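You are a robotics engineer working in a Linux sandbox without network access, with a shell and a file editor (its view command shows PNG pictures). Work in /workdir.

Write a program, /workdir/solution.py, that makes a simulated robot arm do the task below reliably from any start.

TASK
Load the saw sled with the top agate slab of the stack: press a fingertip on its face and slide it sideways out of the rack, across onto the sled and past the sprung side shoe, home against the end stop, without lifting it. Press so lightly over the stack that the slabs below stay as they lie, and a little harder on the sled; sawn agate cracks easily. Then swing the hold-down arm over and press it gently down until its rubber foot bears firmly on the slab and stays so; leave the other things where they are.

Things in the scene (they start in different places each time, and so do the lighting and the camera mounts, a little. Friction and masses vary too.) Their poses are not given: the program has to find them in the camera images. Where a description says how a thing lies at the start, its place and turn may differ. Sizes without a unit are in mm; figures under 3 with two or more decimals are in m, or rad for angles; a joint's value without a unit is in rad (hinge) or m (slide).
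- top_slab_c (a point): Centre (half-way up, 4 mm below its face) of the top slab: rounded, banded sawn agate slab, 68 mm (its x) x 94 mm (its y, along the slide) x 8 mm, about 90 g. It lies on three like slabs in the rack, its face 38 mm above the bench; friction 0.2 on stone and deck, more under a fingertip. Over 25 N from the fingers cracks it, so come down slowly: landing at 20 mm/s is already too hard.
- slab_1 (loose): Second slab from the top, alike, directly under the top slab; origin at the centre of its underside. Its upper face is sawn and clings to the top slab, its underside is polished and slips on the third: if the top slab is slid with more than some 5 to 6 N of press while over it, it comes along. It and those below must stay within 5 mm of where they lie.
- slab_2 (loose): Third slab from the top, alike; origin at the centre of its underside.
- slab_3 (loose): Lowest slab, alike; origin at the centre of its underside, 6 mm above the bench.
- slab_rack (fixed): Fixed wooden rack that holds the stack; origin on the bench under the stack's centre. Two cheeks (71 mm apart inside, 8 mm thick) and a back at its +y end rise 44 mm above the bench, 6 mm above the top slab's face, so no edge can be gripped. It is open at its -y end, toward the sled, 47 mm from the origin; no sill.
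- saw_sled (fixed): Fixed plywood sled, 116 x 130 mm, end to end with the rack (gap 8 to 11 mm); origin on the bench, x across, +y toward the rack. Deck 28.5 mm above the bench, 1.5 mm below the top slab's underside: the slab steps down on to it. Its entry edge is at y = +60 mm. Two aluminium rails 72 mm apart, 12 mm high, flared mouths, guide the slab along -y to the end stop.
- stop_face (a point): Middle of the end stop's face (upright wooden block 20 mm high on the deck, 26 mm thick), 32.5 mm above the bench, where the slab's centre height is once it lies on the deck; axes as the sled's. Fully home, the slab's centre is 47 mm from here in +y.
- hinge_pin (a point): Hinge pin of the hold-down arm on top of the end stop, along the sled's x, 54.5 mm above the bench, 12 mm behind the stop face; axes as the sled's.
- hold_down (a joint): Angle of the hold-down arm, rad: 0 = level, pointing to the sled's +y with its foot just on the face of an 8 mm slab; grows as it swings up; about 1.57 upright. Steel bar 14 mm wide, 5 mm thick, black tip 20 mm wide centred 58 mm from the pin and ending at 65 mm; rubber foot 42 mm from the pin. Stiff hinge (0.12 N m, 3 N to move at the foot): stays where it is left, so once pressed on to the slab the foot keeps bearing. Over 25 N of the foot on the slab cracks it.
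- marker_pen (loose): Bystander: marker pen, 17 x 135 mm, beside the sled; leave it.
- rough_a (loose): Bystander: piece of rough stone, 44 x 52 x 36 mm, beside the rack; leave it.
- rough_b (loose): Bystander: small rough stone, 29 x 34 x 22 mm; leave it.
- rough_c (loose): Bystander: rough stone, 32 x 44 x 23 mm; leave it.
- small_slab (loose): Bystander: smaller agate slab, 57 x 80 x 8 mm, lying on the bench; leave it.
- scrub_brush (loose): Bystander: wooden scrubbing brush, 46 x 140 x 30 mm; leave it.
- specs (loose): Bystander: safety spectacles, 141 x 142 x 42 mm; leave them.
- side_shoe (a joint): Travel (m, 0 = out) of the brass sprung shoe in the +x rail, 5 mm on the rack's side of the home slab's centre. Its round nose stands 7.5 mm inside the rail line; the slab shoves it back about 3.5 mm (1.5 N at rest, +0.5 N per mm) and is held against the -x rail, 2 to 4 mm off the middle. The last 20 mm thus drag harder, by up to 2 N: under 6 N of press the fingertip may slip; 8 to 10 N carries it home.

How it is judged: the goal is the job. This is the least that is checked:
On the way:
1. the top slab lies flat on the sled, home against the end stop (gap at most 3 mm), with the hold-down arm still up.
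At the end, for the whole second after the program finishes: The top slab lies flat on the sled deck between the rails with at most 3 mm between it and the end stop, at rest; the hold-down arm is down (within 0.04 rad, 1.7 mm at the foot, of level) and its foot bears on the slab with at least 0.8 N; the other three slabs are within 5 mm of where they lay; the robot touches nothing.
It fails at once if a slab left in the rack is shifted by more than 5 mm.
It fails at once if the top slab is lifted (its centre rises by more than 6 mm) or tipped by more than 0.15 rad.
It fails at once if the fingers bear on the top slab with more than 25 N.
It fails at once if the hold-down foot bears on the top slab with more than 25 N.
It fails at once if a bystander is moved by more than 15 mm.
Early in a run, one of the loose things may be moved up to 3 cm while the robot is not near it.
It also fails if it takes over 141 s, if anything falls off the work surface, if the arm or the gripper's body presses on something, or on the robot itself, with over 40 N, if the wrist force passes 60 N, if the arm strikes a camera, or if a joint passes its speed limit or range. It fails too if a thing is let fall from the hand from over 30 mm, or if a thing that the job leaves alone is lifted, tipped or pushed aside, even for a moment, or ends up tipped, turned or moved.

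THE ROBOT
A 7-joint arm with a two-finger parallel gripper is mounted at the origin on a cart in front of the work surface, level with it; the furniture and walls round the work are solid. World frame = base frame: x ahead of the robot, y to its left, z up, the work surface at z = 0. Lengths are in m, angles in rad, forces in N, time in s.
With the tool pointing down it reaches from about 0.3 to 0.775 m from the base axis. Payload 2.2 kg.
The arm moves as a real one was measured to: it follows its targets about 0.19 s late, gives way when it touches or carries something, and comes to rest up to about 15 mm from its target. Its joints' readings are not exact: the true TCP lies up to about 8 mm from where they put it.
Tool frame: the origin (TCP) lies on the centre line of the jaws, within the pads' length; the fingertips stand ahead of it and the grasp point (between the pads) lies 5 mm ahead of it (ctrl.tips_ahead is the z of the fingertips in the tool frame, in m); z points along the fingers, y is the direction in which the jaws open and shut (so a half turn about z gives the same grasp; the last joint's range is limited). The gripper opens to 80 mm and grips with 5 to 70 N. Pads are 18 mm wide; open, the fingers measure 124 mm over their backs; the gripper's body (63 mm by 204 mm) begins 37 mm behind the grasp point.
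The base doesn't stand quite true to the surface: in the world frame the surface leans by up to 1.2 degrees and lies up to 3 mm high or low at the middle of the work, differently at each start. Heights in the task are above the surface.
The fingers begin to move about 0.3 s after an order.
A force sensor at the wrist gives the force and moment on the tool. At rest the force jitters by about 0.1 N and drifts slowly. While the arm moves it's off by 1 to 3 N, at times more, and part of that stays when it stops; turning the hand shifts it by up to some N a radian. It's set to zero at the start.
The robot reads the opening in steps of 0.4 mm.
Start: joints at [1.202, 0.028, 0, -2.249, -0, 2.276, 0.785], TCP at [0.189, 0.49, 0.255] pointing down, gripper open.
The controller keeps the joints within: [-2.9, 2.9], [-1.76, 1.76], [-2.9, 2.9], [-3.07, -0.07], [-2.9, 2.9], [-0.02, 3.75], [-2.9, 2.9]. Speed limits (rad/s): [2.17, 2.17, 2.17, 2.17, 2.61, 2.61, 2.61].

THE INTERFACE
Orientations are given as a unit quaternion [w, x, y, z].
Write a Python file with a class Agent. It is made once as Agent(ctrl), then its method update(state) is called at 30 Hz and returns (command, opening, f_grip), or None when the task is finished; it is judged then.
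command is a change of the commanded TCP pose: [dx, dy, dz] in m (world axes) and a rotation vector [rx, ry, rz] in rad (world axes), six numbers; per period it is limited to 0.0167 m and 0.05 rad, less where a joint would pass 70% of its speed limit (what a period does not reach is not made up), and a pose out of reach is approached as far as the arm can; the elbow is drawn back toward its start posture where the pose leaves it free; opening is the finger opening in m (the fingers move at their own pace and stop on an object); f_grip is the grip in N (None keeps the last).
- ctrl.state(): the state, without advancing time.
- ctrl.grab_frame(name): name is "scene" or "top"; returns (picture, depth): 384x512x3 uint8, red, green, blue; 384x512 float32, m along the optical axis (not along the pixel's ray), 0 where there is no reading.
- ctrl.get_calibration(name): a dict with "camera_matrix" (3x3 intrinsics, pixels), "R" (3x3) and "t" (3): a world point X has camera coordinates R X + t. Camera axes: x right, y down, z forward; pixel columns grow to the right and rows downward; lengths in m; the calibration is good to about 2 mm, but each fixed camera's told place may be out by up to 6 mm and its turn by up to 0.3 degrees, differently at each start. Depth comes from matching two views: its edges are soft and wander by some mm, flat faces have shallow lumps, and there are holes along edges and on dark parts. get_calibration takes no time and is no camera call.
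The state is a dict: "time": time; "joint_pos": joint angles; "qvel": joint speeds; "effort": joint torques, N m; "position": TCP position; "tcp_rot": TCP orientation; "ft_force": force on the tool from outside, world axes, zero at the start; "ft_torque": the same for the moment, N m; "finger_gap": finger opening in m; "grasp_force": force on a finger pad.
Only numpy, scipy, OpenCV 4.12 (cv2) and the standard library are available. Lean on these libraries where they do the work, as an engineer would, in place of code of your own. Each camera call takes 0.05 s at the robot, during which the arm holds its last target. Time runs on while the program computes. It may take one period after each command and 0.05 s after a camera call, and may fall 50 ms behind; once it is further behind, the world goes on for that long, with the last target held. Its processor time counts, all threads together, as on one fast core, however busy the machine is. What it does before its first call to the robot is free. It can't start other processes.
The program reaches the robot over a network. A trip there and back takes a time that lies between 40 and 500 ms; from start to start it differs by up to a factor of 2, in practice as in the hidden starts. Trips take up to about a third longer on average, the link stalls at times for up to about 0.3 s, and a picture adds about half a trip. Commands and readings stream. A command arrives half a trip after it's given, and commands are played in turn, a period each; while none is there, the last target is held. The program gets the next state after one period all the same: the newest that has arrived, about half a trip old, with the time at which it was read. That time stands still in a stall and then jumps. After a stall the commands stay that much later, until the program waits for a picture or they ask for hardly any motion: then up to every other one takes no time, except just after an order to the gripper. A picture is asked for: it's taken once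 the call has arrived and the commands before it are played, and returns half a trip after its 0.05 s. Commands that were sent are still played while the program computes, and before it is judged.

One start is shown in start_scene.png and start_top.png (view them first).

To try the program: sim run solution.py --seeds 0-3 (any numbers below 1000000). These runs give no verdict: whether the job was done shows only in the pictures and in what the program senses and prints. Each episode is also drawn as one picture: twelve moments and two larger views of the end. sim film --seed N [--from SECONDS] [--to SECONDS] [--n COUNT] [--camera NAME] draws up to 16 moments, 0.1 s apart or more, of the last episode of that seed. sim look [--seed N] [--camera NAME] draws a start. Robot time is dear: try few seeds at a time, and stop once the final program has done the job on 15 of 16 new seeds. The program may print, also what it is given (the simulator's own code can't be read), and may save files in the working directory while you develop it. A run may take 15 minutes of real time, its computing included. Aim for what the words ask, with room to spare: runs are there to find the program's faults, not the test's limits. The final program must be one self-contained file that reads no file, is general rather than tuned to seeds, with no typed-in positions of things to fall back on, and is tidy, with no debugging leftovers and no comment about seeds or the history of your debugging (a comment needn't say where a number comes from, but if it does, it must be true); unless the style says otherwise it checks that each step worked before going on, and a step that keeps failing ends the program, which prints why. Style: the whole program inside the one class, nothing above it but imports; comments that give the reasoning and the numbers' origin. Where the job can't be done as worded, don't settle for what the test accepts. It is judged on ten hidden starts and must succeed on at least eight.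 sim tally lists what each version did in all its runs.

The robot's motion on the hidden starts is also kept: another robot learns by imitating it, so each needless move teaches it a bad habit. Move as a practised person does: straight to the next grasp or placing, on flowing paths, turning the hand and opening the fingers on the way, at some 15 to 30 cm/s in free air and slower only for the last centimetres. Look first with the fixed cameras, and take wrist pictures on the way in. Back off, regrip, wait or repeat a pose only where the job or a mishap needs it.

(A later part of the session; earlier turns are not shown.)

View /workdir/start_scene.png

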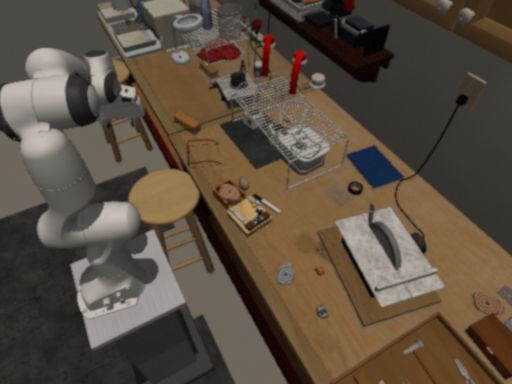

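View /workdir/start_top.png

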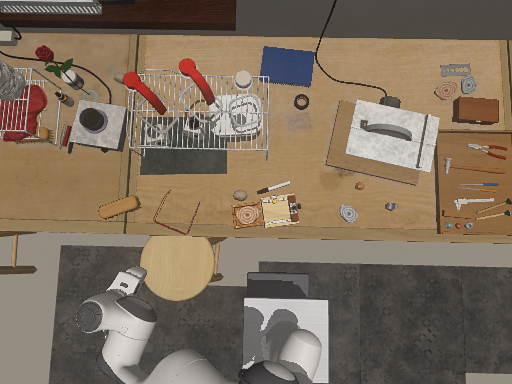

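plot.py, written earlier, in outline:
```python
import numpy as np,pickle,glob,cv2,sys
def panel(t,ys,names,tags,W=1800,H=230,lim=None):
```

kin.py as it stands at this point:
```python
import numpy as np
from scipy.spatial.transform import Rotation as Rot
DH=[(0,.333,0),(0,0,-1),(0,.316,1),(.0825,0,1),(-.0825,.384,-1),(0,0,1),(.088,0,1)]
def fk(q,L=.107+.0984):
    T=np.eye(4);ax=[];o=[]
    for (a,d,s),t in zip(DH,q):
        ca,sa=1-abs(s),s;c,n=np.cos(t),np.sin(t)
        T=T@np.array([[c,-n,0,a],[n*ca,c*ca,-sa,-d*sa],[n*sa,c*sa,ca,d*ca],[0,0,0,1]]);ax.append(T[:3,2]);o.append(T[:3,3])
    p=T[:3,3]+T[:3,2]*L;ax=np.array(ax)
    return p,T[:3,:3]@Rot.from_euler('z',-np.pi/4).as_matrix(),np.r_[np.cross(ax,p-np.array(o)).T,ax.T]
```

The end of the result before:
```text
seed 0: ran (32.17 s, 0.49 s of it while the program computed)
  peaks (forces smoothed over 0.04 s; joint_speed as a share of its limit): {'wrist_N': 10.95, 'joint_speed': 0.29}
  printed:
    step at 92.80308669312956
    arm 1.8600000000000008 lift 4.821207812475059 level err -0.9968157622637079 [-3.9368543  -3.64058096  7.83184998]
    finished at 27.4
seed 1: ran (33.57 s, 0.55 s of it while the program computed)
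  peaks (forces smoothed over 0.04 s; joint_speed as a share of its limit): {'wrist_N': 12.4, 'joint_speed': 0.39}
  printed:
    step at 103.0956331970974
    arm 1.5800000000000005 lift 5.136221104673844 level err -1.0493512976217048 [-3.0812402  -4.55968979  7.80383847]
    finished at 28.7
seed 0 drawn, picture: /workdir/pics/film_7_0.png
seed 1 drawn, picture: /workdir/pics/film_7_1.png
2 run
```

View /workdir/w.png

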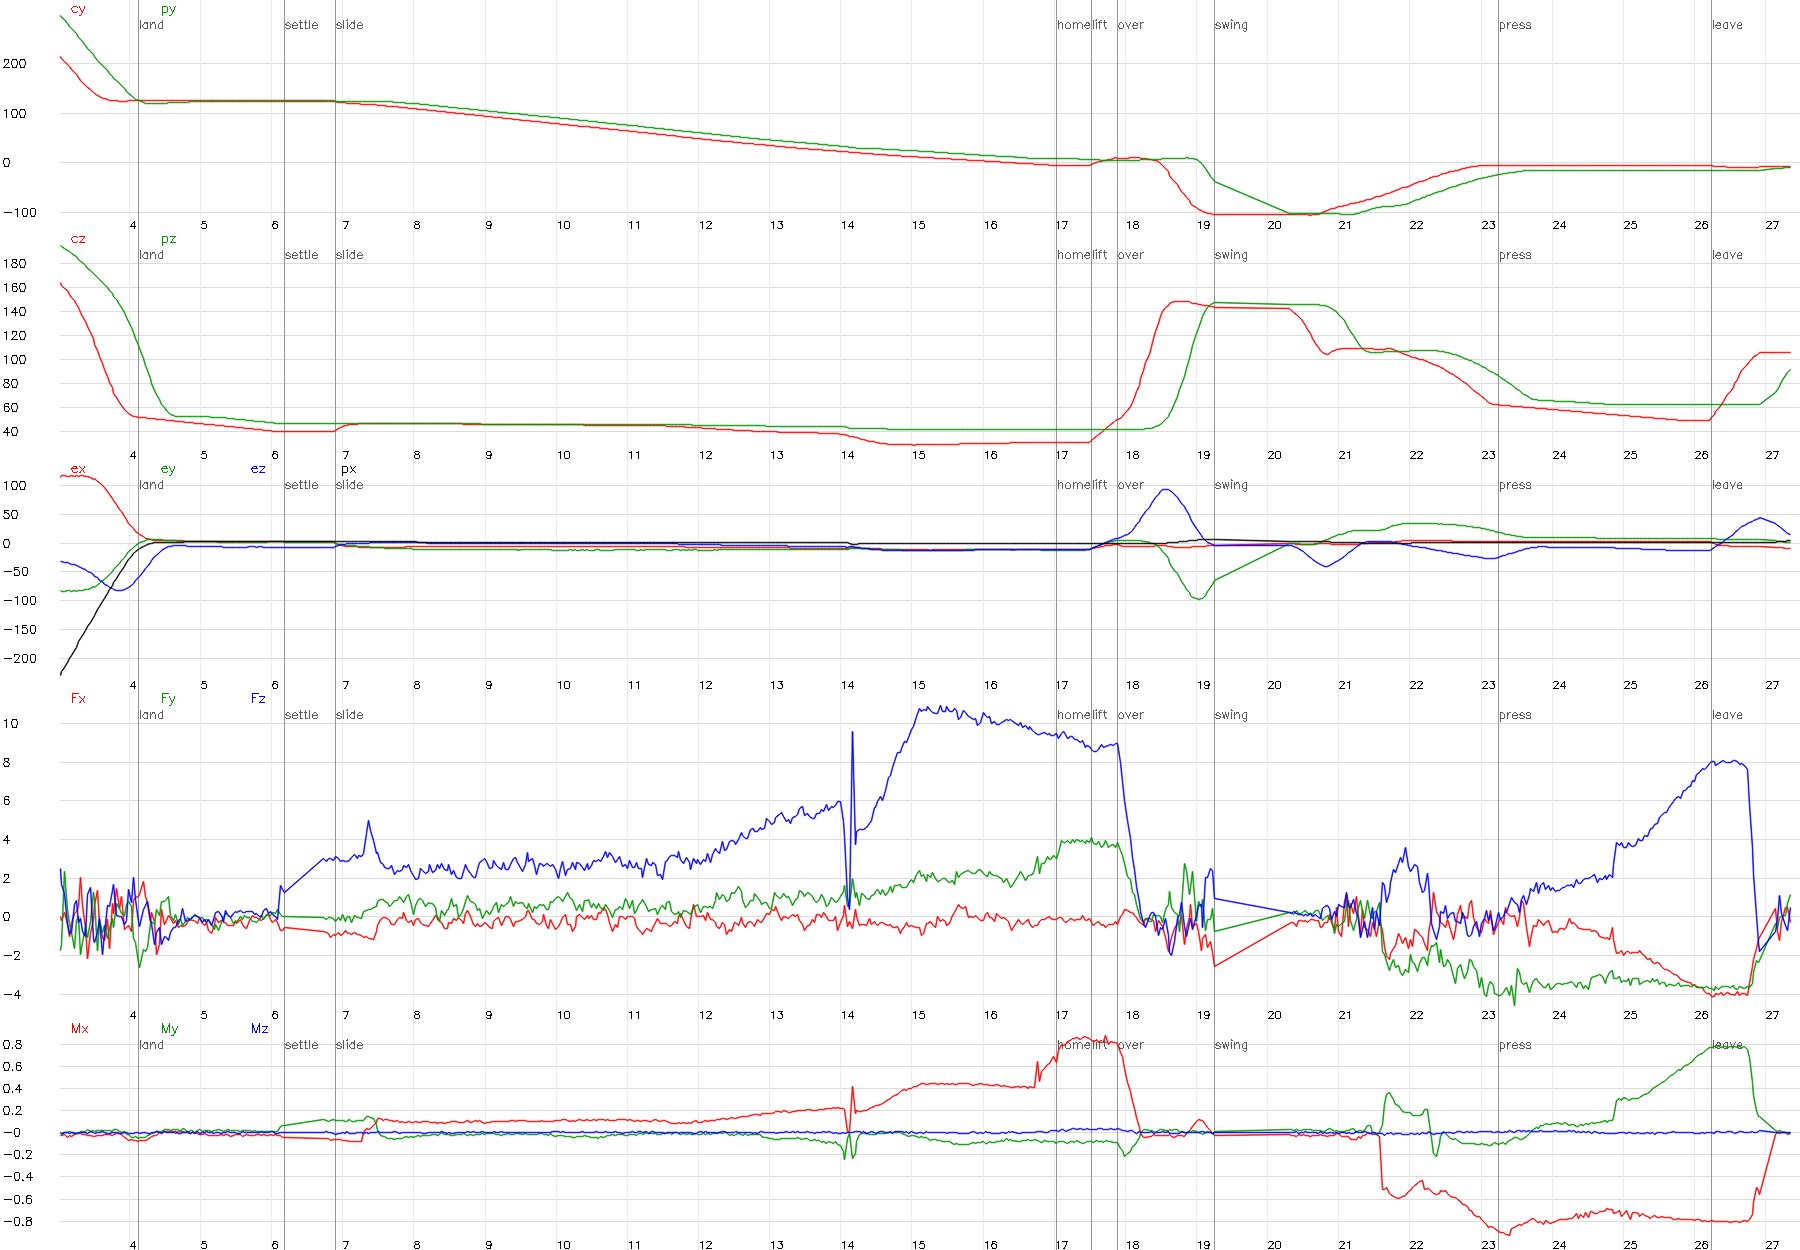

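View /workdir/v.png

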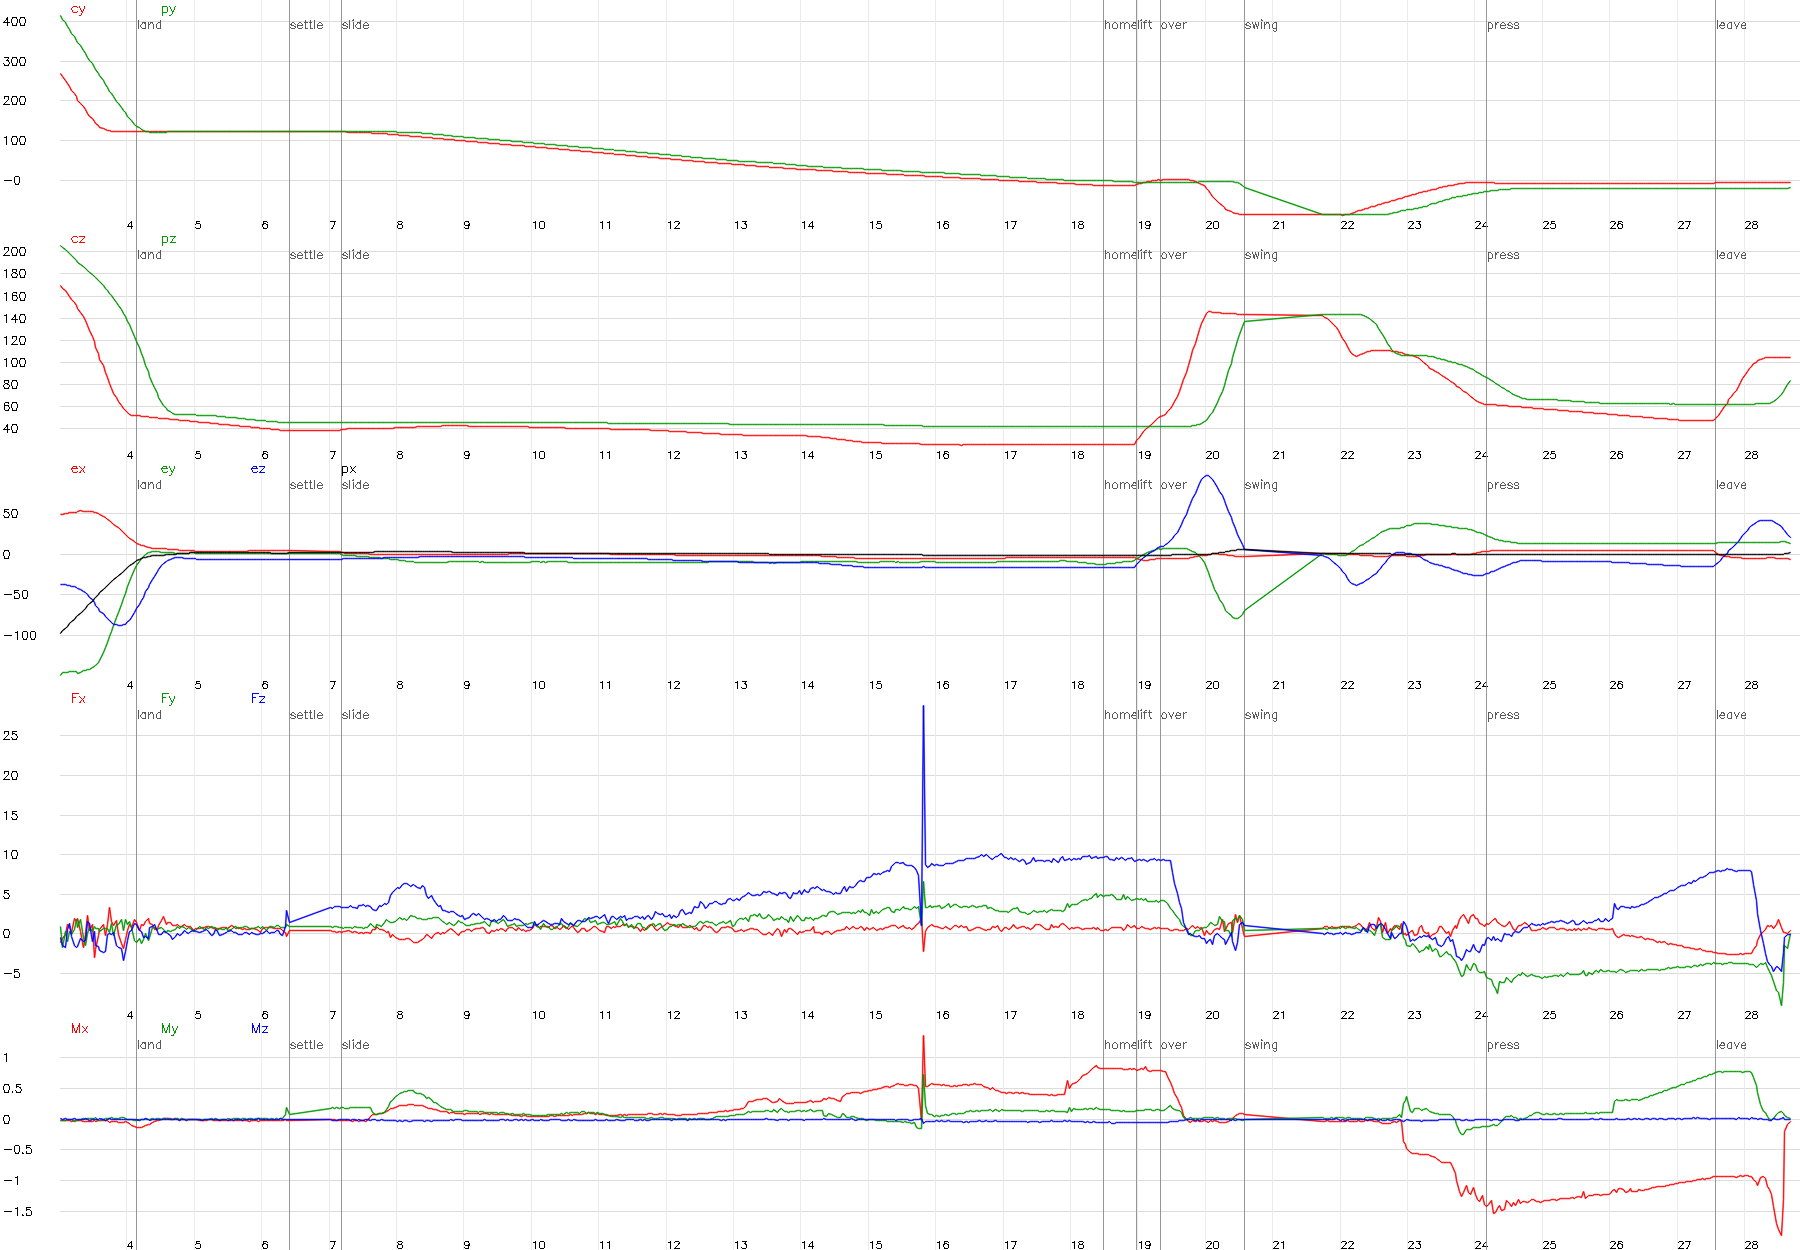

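```bash
cd /workdir; cat > pv.py <<'E'
from plot import *
rows=[]
for i in map(int,sys.argv[1:]):
    d=load(i);row=[]
    for n,tg,f,s in d['pics'][1:]:
        cal=d['cal'][n];c=cal['camera_matrix']@(cal['R']@(np.r_[d['pose'][:2],.05]+d['R'][:,1]*.03)+cal['t']);u,v=(c[:2]/c[2]).astype(int)
        im=f[0][v-45:v+45,u-45:u+45,::-1].astype(float);im=255*(im/255)**(.7 if n=='scene' else 1)
        row.append(cv2.resize(im.astype('u1'),None,fx=5,fy=5,interpolation=cv2.INTER_CUBIC))
    row+=[row[0]*0]*(8-len(row));rows+=[np.hstack(row[:4]),np.hstack(row[4:8])]
cv2.imwrite('v.png',np.vstack(rows))
E
python pv.py -2 -1
```

View /workdir/v.png

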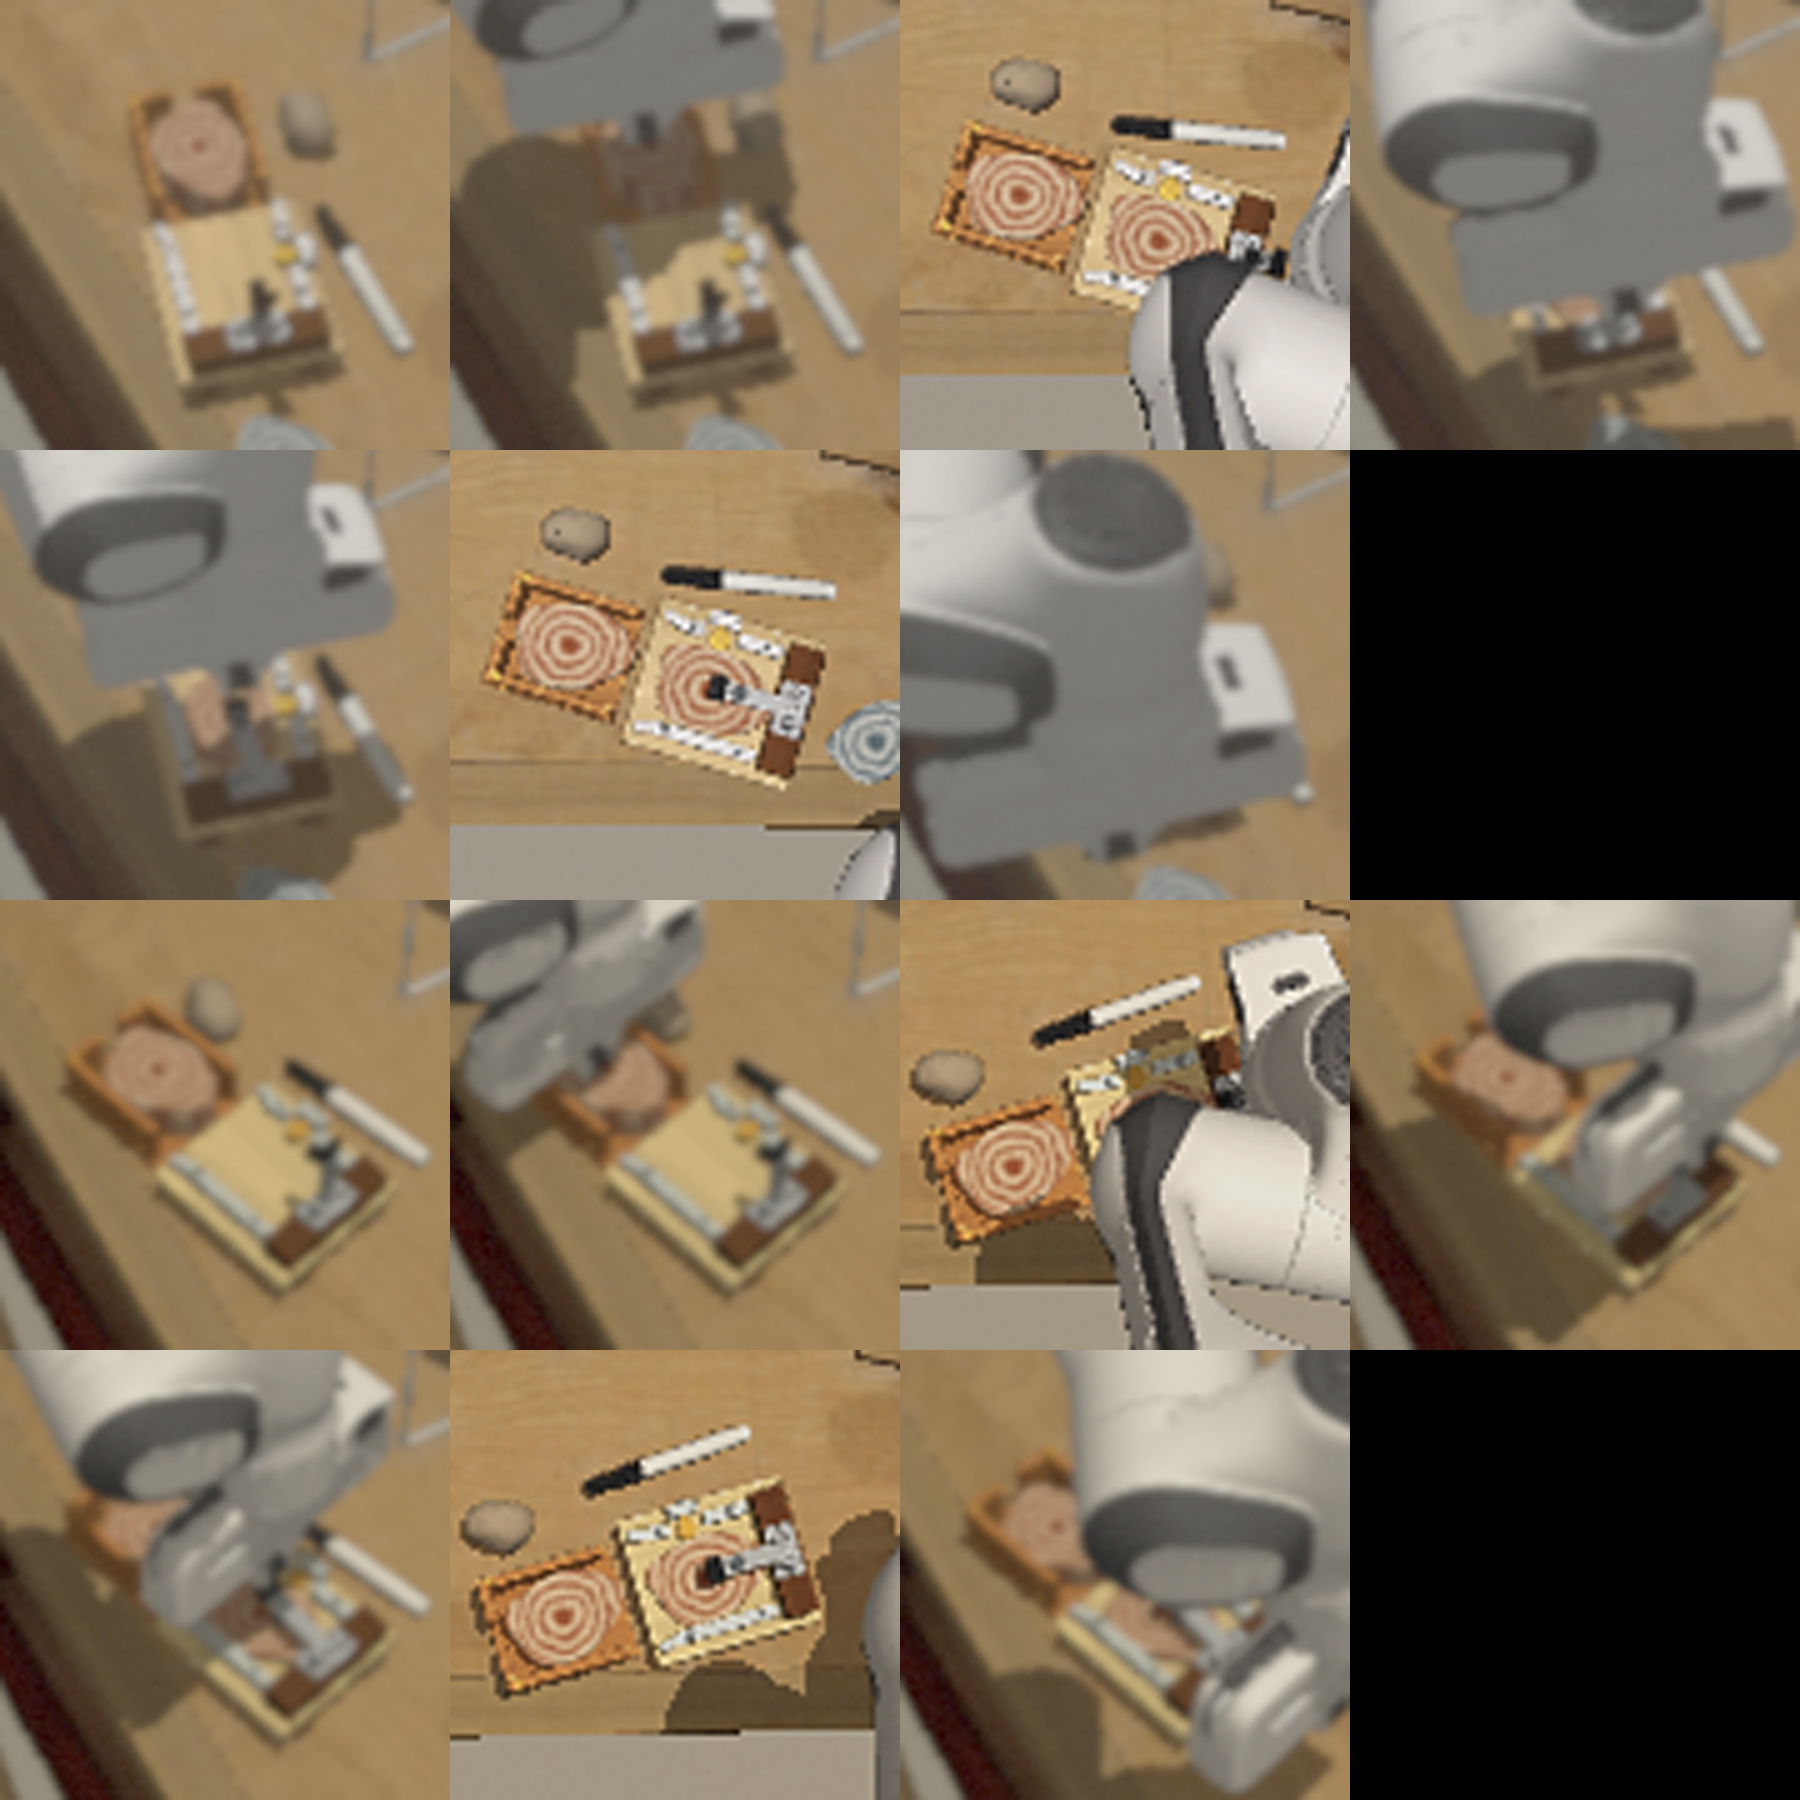

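```bash
cd /workdir; cat > dz.py <<'E'
from plot import *;from kin import *
np.set_printoptions(precision=2,suppress=True,linewidth=170)
for i,t0 in((-3,41.3),(-2,14.1),(-1,15.8)):
    d=load(i);t=d['t'];q=d['g']('joint_pos');qd=d['g']('qvel')
    for k in np.nonzero((t>t0-.3)&(t<t0+.25))[0]:
        p,R,J=fk(q[k],.219);print('%.3f'%t[k],(p-np.r_[d['pose'][:2],0])@d['R']*1e3,(J@qd[k])[:3]@d['R']*1e3,d['F'][k],d['M'][k],(qd[k]*1e3).round())
    print()
ims=[]
for i in(-3,-2,-1):
    d=load(i)
    for n,tg,f,s in d['pics'][2:]:
        if n!='scene' or tg not in('pic','settle','hold'):continue
        cal=d['cal'][n];seen=d['seen']['scene'] if 'seen' in d else d['poses'][1]
        p,R,J=fk(s['joint_pos'],.219);loc=(p-np.r_[d['pose'][:2],0])@d['R'];print(loc*1e3);loc[2]=.038
        Rs=Rot.from_euler('z',seen[2]).as_matrix();o=np.r_[seen[:2],0]
        def pr(x):c=cal['camera_matrix']@(cal['R']@(o+Rs@x)+cal['t']);return c[:2]/c[2]
        u,v=pr(loc).astype(int);im=255*(f[0][v-25:v+25,u-25:u+25,::-1]/255)**.7
        im=cv2.resize(im.astype('u1'),None,fx=12,fy=12,interpolation=cv2.INTER_CUBIC)
        for z in(0,.018):
            pts=np.array([(pr(loc+[a*.008,b*.009,z])-[u-25,v-25]+.5)*12 for a,b in((1,1),(1,-1),(-1,-1),(-1,1))]).astype(int);cv2.polylines(im,[pts],True,(0,255,0),1)
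        ims.append(im)
cv2.imwrite('v.png',np.hstack(ims))
E
python dz.py
```

View /workdir/v.png

```text
41.025 [ 6.37 33.78 43.9 ] [  0.56 -11.41  -1.49] [-1.01  1.58  3.53] [0.26 0.14 0.  ] [-22.   1.  -1.  -5.  -1.   5. -18.]
41.058 [ 6.4  33.43 43.9 ] [  0.23 -11.13  -0.27] [-1.04  1.06  3.44] [0.26 0.13 0.01] [-21.  -3.  -1.  -8.   2.   4. -19.]
41.083 [ 6.38 33.18 43.87] [-1.36 -9.25 -0.87] [-1.01  1.25  3.83] [ 0.25  0.14 -0.  ] [-20.  -3.   2.  -8.  -2.   1. -21.]
41.117 [ 6.36 32.83 43.85] [ 0.51 -9.87  0.61] [-1.26  1.53  3.65] [ 0.24  0.14 -0.  ] [-20.  -5.   0.  -6.   2.   1. -20.]
41.158 [ 6.34 32.4  43.82] [ -2.27 -11.77  -1.79] [-0.63  1.04  3.64] [ 0.24  0.14 -0.  ] [-22.  -3.  -0. -12.  -3.   5. -19.]
41.192 [ 6.31 32.04 43.81] [-0.49 -9.65 -0.55] [-0.79  1.11  3.55] [0.23 0.14 0.  ] [-21.  -3.   2.  -8.  -0.   4. -22.]
41.217 [ 6.29 31.76 43.78] [-0.69 -9.8  -1.04] [-0.88  1.06  3.53] [0.22 0.13 0.  ] [-21.  -2.   2.  -8.   3.   4. -19.]
41.250 [ 6.27 31.37 43.75] [ -0.87 -10.91  -0.51] [-0.7   1.08  3.05] [0.21 0.13 0.01] [-21.  -4.  -0. -10.   1.   4. -21.]
41.292 [ 6.22 30.91 43.68] [ -2.46 -12.77  -2.55] [-0.58  1.02  3.18] [0.18 0.12 0.  ] [-26.  -1.   1.  -9.  -1.  -1. -20.]
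41.317 [ 6.19 30.59 43.63] [ -3.08 -14.77  -4.55] [-0.07  1.21  2.01] [ 0.13  0.05 -0.  ] [-24.   3.  -3.  -9.  -1.  -0. -21.]
41.358 [ 6.02 29.98 43.46] [ -6.25 -17.69  -7.19] [-0.06  0.48  0.11] [ 0.02 -0.05  0.  ] [-26.   5.  -5. -15.   3.  -1. -23.]
41.383 [ 5.8  29.44 43.28] [-12.25 -22.74  -8.25] [ 0.44  0.36 -0.09] [ 0.01 -0.02 -0.  ] [-27.  -3. -11. -32.   1.  -0. -30.]
41.417 [ 5.43 28.68 42.99] [-12.89 -24.57  -9.89] [ 0.48  0.31 -0.72] [-0.   -0.02 -0.  ] [-31.   0. -11. -34.   1.   4. -31.]
41.450 [ 5.   27.84 42.67] [ -9.87 -24.22  -9.25] [ 0.46 -0.16 -0.59] [-0.03  0.01 -0.  ] [-32.   3. -10. -31.  -1.  13. -31.]
41.483 [ 4.66 27.09 42.39] [-10.19 -21.36  -8.39] [-0.17  0.81 -0.59] [-0.02  0.01  0.01] [-29.   1.  -7. -31.  -0.  13. -30.]
41.525 [ 4.43 26.33 42.15] [  3.96 -13.46   0.87] [-0.93  0.14  2.56] [ 0.09  0.08 -0.  ] [-29.  -5.   1. -16.   1.  40. -26.]

13.800 [ 0.94 36.21 43.93] [  0.34 -15.05  -0.18] [0.   0.52 5.82] [ 0.22 -0.09  0.  ] [-29.  -5.  -1. -10.  -7.   4. -18.]
13.833 [ 0.93 35.78 43.9 ] [  0.95 -15.64   0.03] [-0.18  0.65  5.5 ] [ 0.21 -0.08  0.01] [-29.  -5.  -2.  -9.  -7.   4. -20.]
13.867 [ 0.94 35.35 43.89] [  2.42 -13.82   0.88] [-0.19  0.99  5.72] [ 0.22 -0.09 -0.  ] [-28.  -4.  -0.  -6.  -4.   5. -17.]
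13.900 [ 0.93 34.95 43.87] [  2.74 -12.32   1.18] [-0.18  0.88  5.68] [ 0.22 -0.1  -0.01] [-25.  -5.  -1.  -7.  -6.  10. -18.]
13.925 [ 0.93 34.65 43.84] [  0.03 -12.17  -1.62] [-0.01  0.72  5.74] [ 0.22 -0.08  0.  ] [-26.  -0.   2.  -9.  -6.   9. -17.]
13.958 [ 0.91 34.23 43.8 ] [ -1.36 -13.62  -2.76] [-0.69  0.79  5.96] [ 0.23 -0.1  -0.01] [-27.   0.   0. -11.  -6.   8. -16.]
13.992 [ 0.91 33.82 43.75] [ -0.63 -13.41  -2.21] [-0.28  1.06  5.99] [ 0.22 -0.11 -0.01] [-26.   0.  -0.  -9.  -5.   5. -18.]
14.033 [ 0.89 33.3  43.67] [  0.16 -12.54  -1.53] [0.04 1.29 4.92] [ 0.22 -0.17 -0.  ] [-25.  -1.   0.  -9.  -6.   9. -17.]
14.058 [ 0.85 32.97 43.61] [ -0.79 -11.98  -2.23] [0.57 1.63 4.17] [ 0.21 -0.24 -0.01] [-26.   0.   2. -10.  -7.   8. -17.]
14.092 [ 0.41 32.39 43.29] [-26.78 -22.   -16.29] [-0.49  0.52  0.99] [ 0.01 -0.05 -0.  ] [-31.   0.  -0. -51.  -6. -14. -20.]
14.125 [-0.63 31.55 42.65] [-35.74 -25.84 -22.33] [-0.23  0.56  0.35] [ 0.01 -0.01  0.  ] [-34.   2.  -0. -73. -10.   2. -21.]
14.158 [-1.75 30.66 41.95] [ -1.13 -17.51   1.26] [-0.6   1.99  9.59] [ 0.41 -0.23  0.  ] [-38. -21.   4. -62. -15. 106. -24.]
14.200 [-1.67 30.13 42.03] [ -0.76 -11.57  -3.23] [0.38 0.99 3.76] [ 0.18 -0.19  0.01] [-25.   2.   2. -14.  -5.  23. -19.]
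14.225 [-1.63 29.88 42.  ] [ 3.24 -9.58  0.75] [-0.    1.24  4.42] [ 0.2  -0.08  0.01] [-24.  -1.   3.  -1.  -6.   5. -14.]
14.267 [-1.54 29.55 42.01] [ 2.88 -6.31  1.94] [-0.45  0.58  4.52] [ 0.19 -0.01  0.01] [-18.  -3.   3.   2.  -3.  -2. -16.]
14.292 [-1.5  29.4  42.02] [ 0.47 -5.49 -1.04] [-0.37  1.21  4.54] [ 0.19 -0.01  0.  ] [-16.   2.   4.  -0.  -2.  -1. -12.]
14.325 [-1.49 29.23 42.  ] [ 1.17 -4.65  0.36] [-0.38  1.17  4.51] [ 0.2  -0.01  0.01] [-17.  -1.   6.  -0.  -3.   0. -12.]

15.517 [-0.55 22.77 43.12] [-0.22 -8.72 -0.97] [1.01 3.42 8.96] [ 0.57 -0.05 -0.01] [-24.   6.   5.   8.  -1.  -1. -15.]
15.542 [-0.54 22.55 43.11] [-0.89 -9.04 -1.19] [0.81 3.18 8.81] [ 0.55 -0.05 -0.01] [-23.   6.   4.   5.  -2.   2. -15.]
15.575 [-0.55 22.27 43.07] [-0.66 -7.26 -1.67] [0.73 3.22 8.68] [ 0.55 -0.05 -0.01] [-21.   7.   5.   7.  -3.  -2. -14.]
15.617 [-0.57 21.9  43.02] [-0.87 -8.84 -1.64] [0.76 3.13 8.69] [ 0.57 -0.05 -0.02] [-21.   7.   3.   7.  -3.  -0. -15.]
15.642 [-0.57 21.67 43.  ] [-0.35 -7.96 -1.79] [0.57 3.14 8.58] [ 0.57 -0.06 -0.02] [-20.   8.   4.   7.  -2.   2. -14.]
15.683 [-0.59 21.3  42.94] [ -2.09 -10.04  -1.42] [0.82 3.43 8.4 ] [ 0.55 -0.06 -0.01] [-24.   5.   3.   4.  -2.  -0. -16.]
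15.717 [-0.62 21.   42.89] [-0.07 -9.52 -1.63] [1.21 3.26 7.96] [ 0.54 -0.13 -0.01] [-22.   9.   3.   8.  -4.   2. -16.]
15.750 [-0.64 20.7  42.79] [-1.99 -9.54 -4.88] [1.27 3.41 7.39] [ 0.5  -0.15 -0.01] [-21.  15.   1.   8.  -2.   4. -15.]
15.783 [-0.68 20.29 42.61] [-14.18 -12.31 -15.89] [1.97 1.09 1.03] [-0.03 -0.15  0.  ] [-31.  34.  -1.  11.  -8. -32. -20.]
15.817 [-1.42 19.82 41.71] [  4.87 -18.78  -6.2 ] [-2.22  6.64 28.89] [ 1.37  0.73 -0.07] [-45.  30.  10.  13. -16.  52. -19.]
15.850 [-1.28 19.4  41.85] [-3.33 -9.84 -2.58] [0.34 3.32 8.8 ] [ 0.53  0.23 -0.03] [-30.  11.   7.  23.  -6. -48.  -9.]
15.883 [-1.32 19.03 41.85] [-1.12 -8.73 -0.39] [0.75 3.28 8.41] [ 0.53  0.09 -0.03] [-22.   4.   4.  11.  -1. -16. -12.]
15.917 [-1.32 18.75 41.84] [-0.09 -7.11 -0.61] [1.12 3.58 8.69] [ 0.57  0.08 -0.03] [-17.   5.   3.   5.  -2.   1.  -9.]
15.942 [-1.31 18.62 41.85] [ 0.49 -4.36  0.58] [1.15 3.37 8.84] [ 0.58  0.07 -0.04] [-14.   1.   5.   4.   1.  -0.  -8.]
15.983 [-1.32 18.46 41.83] [ 2.25 -2.93  2.03] [0.96 3.47 8.67] [ 0.56  0.05 -0.03] [-10.  -1.   5.   5.  -1.   0.  -8.]
16.017 [-1.3  18.34 41.86] [ 1.02 -3.72  0.72] [0.93 3.49 8.81] [ 0.57  0.06 -0.03] [-11.   1.   4.   4.  -1.  -1.  -7.]

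[ -1.06 123.92  46.37]
[  3.06 124.36  46.3 ]
[   2.71 -102.61  145.52]
[  2.39 122.95  45.23]
[  1.22 -86.56 143.82]
```

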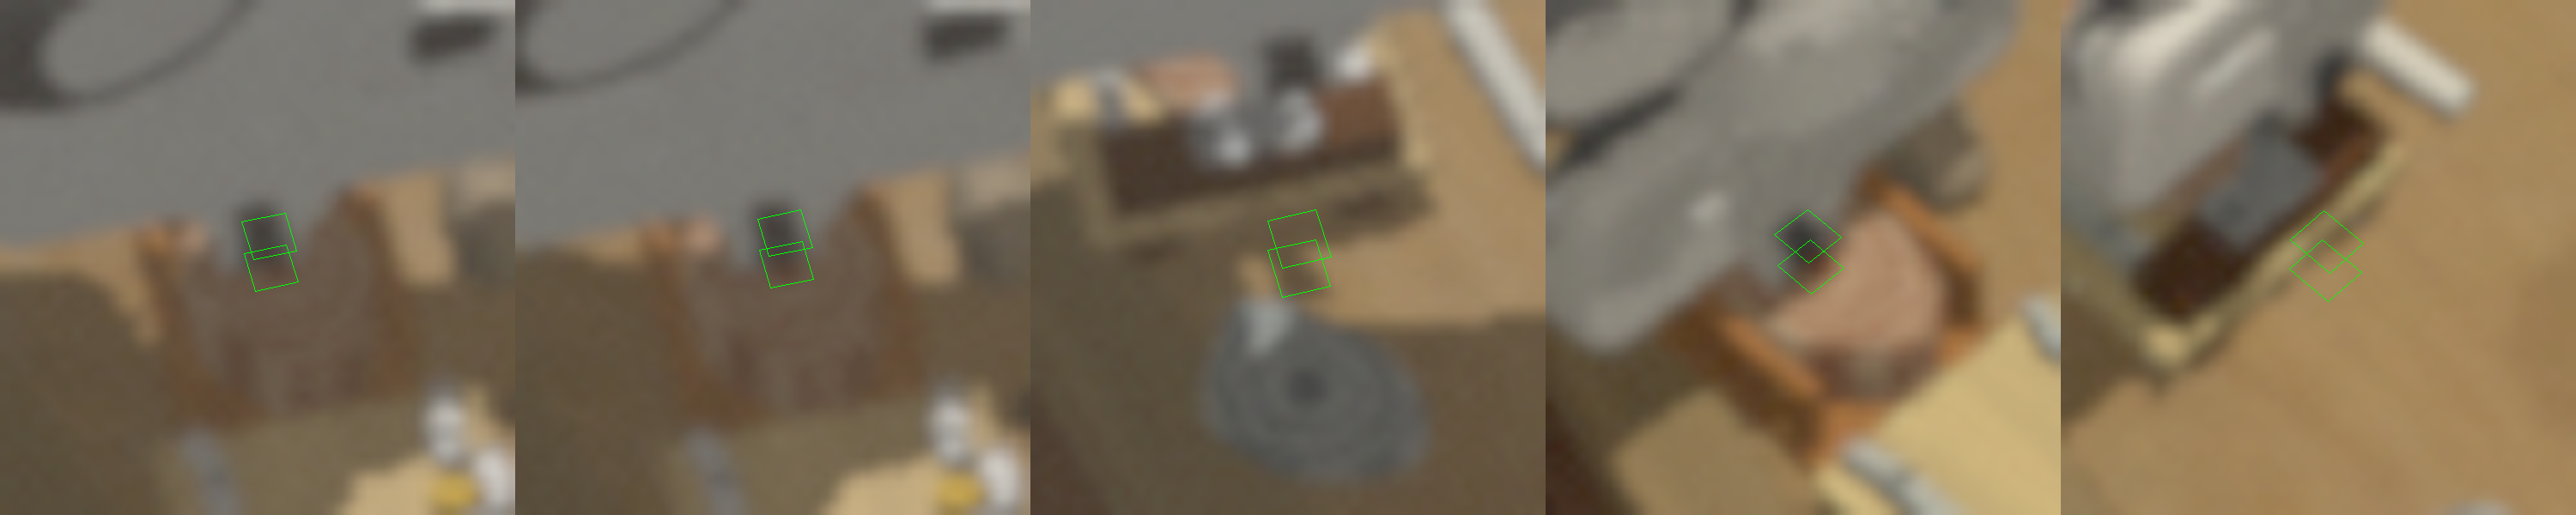

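```bash
cd /workdir; cat > fr.py <<'E'
from plot import *;from kin import *
from scipy.ndimage import gaussian_filter1d as gf
np.set_printoptions(precision=3,suppress=True,linewidth=170)
def ana(i,t0,t1):
    d=load(i);q=d['g']('joint_pos');qd=d['g']('qvel');t=d['t'];tag=d['tag'];E=d['g']('effort');C=np.array([l[1] for l in d['log']])
    RC=np.array([r[1] for r in d['refs']]);drag=np.array([r[2] for r in d['refs']]);bias=np.array([r[3] for r in d['refs']])
    n=len(t);Js=np.array([fk(x)[2] for x in q]);Jt=np.array([fk(x,.219)[2] for x in q]);P=d['g']('position');Q=Rot.from_quat(np.roll(d['g']('tcp_rot'),-1,1));Jf=np.array([fk(x,.107)[2] for x in q])
    K=np.array([J.T@np.diag([400]*3+[15]*3)@J+np.diag([40,30,50,25,35,25,10]) for J in Jf]);Ji=np.linalg.pinv(Js)
    a2=q[:,1];a4=a2-q[:,3];G=np.c_[np.ones(n),np.sin(a2),np.sin(a4),np.cos(a4)];k=tag=='slide';best=[]
    for lag in range(8,28):
        e=np.c_[np.roll(C,lag,0)-P,(Rot.from_quat(np.roll(RC,lag,0))*Q.inv()).as_rotvec()];tau=np.einsum('nij,njk,nk->ni',K,Ji,e)
        r=(tau-E)[k][:,1];best.append((np.std(r-G[k]@np.linalg.lstsq(G[k],r,rcond=None)[0]),lag,tau))
    _,lag,tau=min(best,key=lambda b:b[0]);print('lag',lag,'yaw',d['pose'][2],'bias',bias[-1])
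    F=d['F']-bias[-1]
    tx=gf(np.einsum('nij,ni->nj',Jt[:,:3],F@d['R'].T),2,axis=0);k=(t>t0)&(t<t1);tg=tag[k];dr=np.roll(drag,lag,0)
    return np.vstack([panel(t[k],np.c_[(tau+tx)[:,[1,3,5]],dr[:,[1,3]]][k].T,['2','4','6','ff2','ff4'],tg,H=400,W=950,lim=(-2,2)),panel(t[k],(tau+tx)[k][:,[0,2,4,6]].T,list('1357'),tg,H=200,W=950,lim=(-2,2)),panel(t[k],gf(qd,2,axis=0)[k][:,[1,3,5]].T*1e3,list('246'),tg,H=250,W=950,lim=(-20,20)),panel(t[k],F[k].T,list('xyz'),tg,H=300,W=950,lim=(-2,10)),panel(t[k],[d['p'][k,0],d['p'][k,2]-42],list('xz'),tg,H=200,W=950,lim=(-4,8))])
cv2.imwrite('v.png',np.hstack([ana(int(i),4,22) for i in sys.argv[1:]]))
E
python fr.py -2 -1
```

View /workdir/v.png

```text
lag 13 yaw -0.2856772970428551 bias [-0.2   -0.061  0.214]
lag 13 yaw 0.26743089893382405 bias [0.691 0.781 0.116]
```

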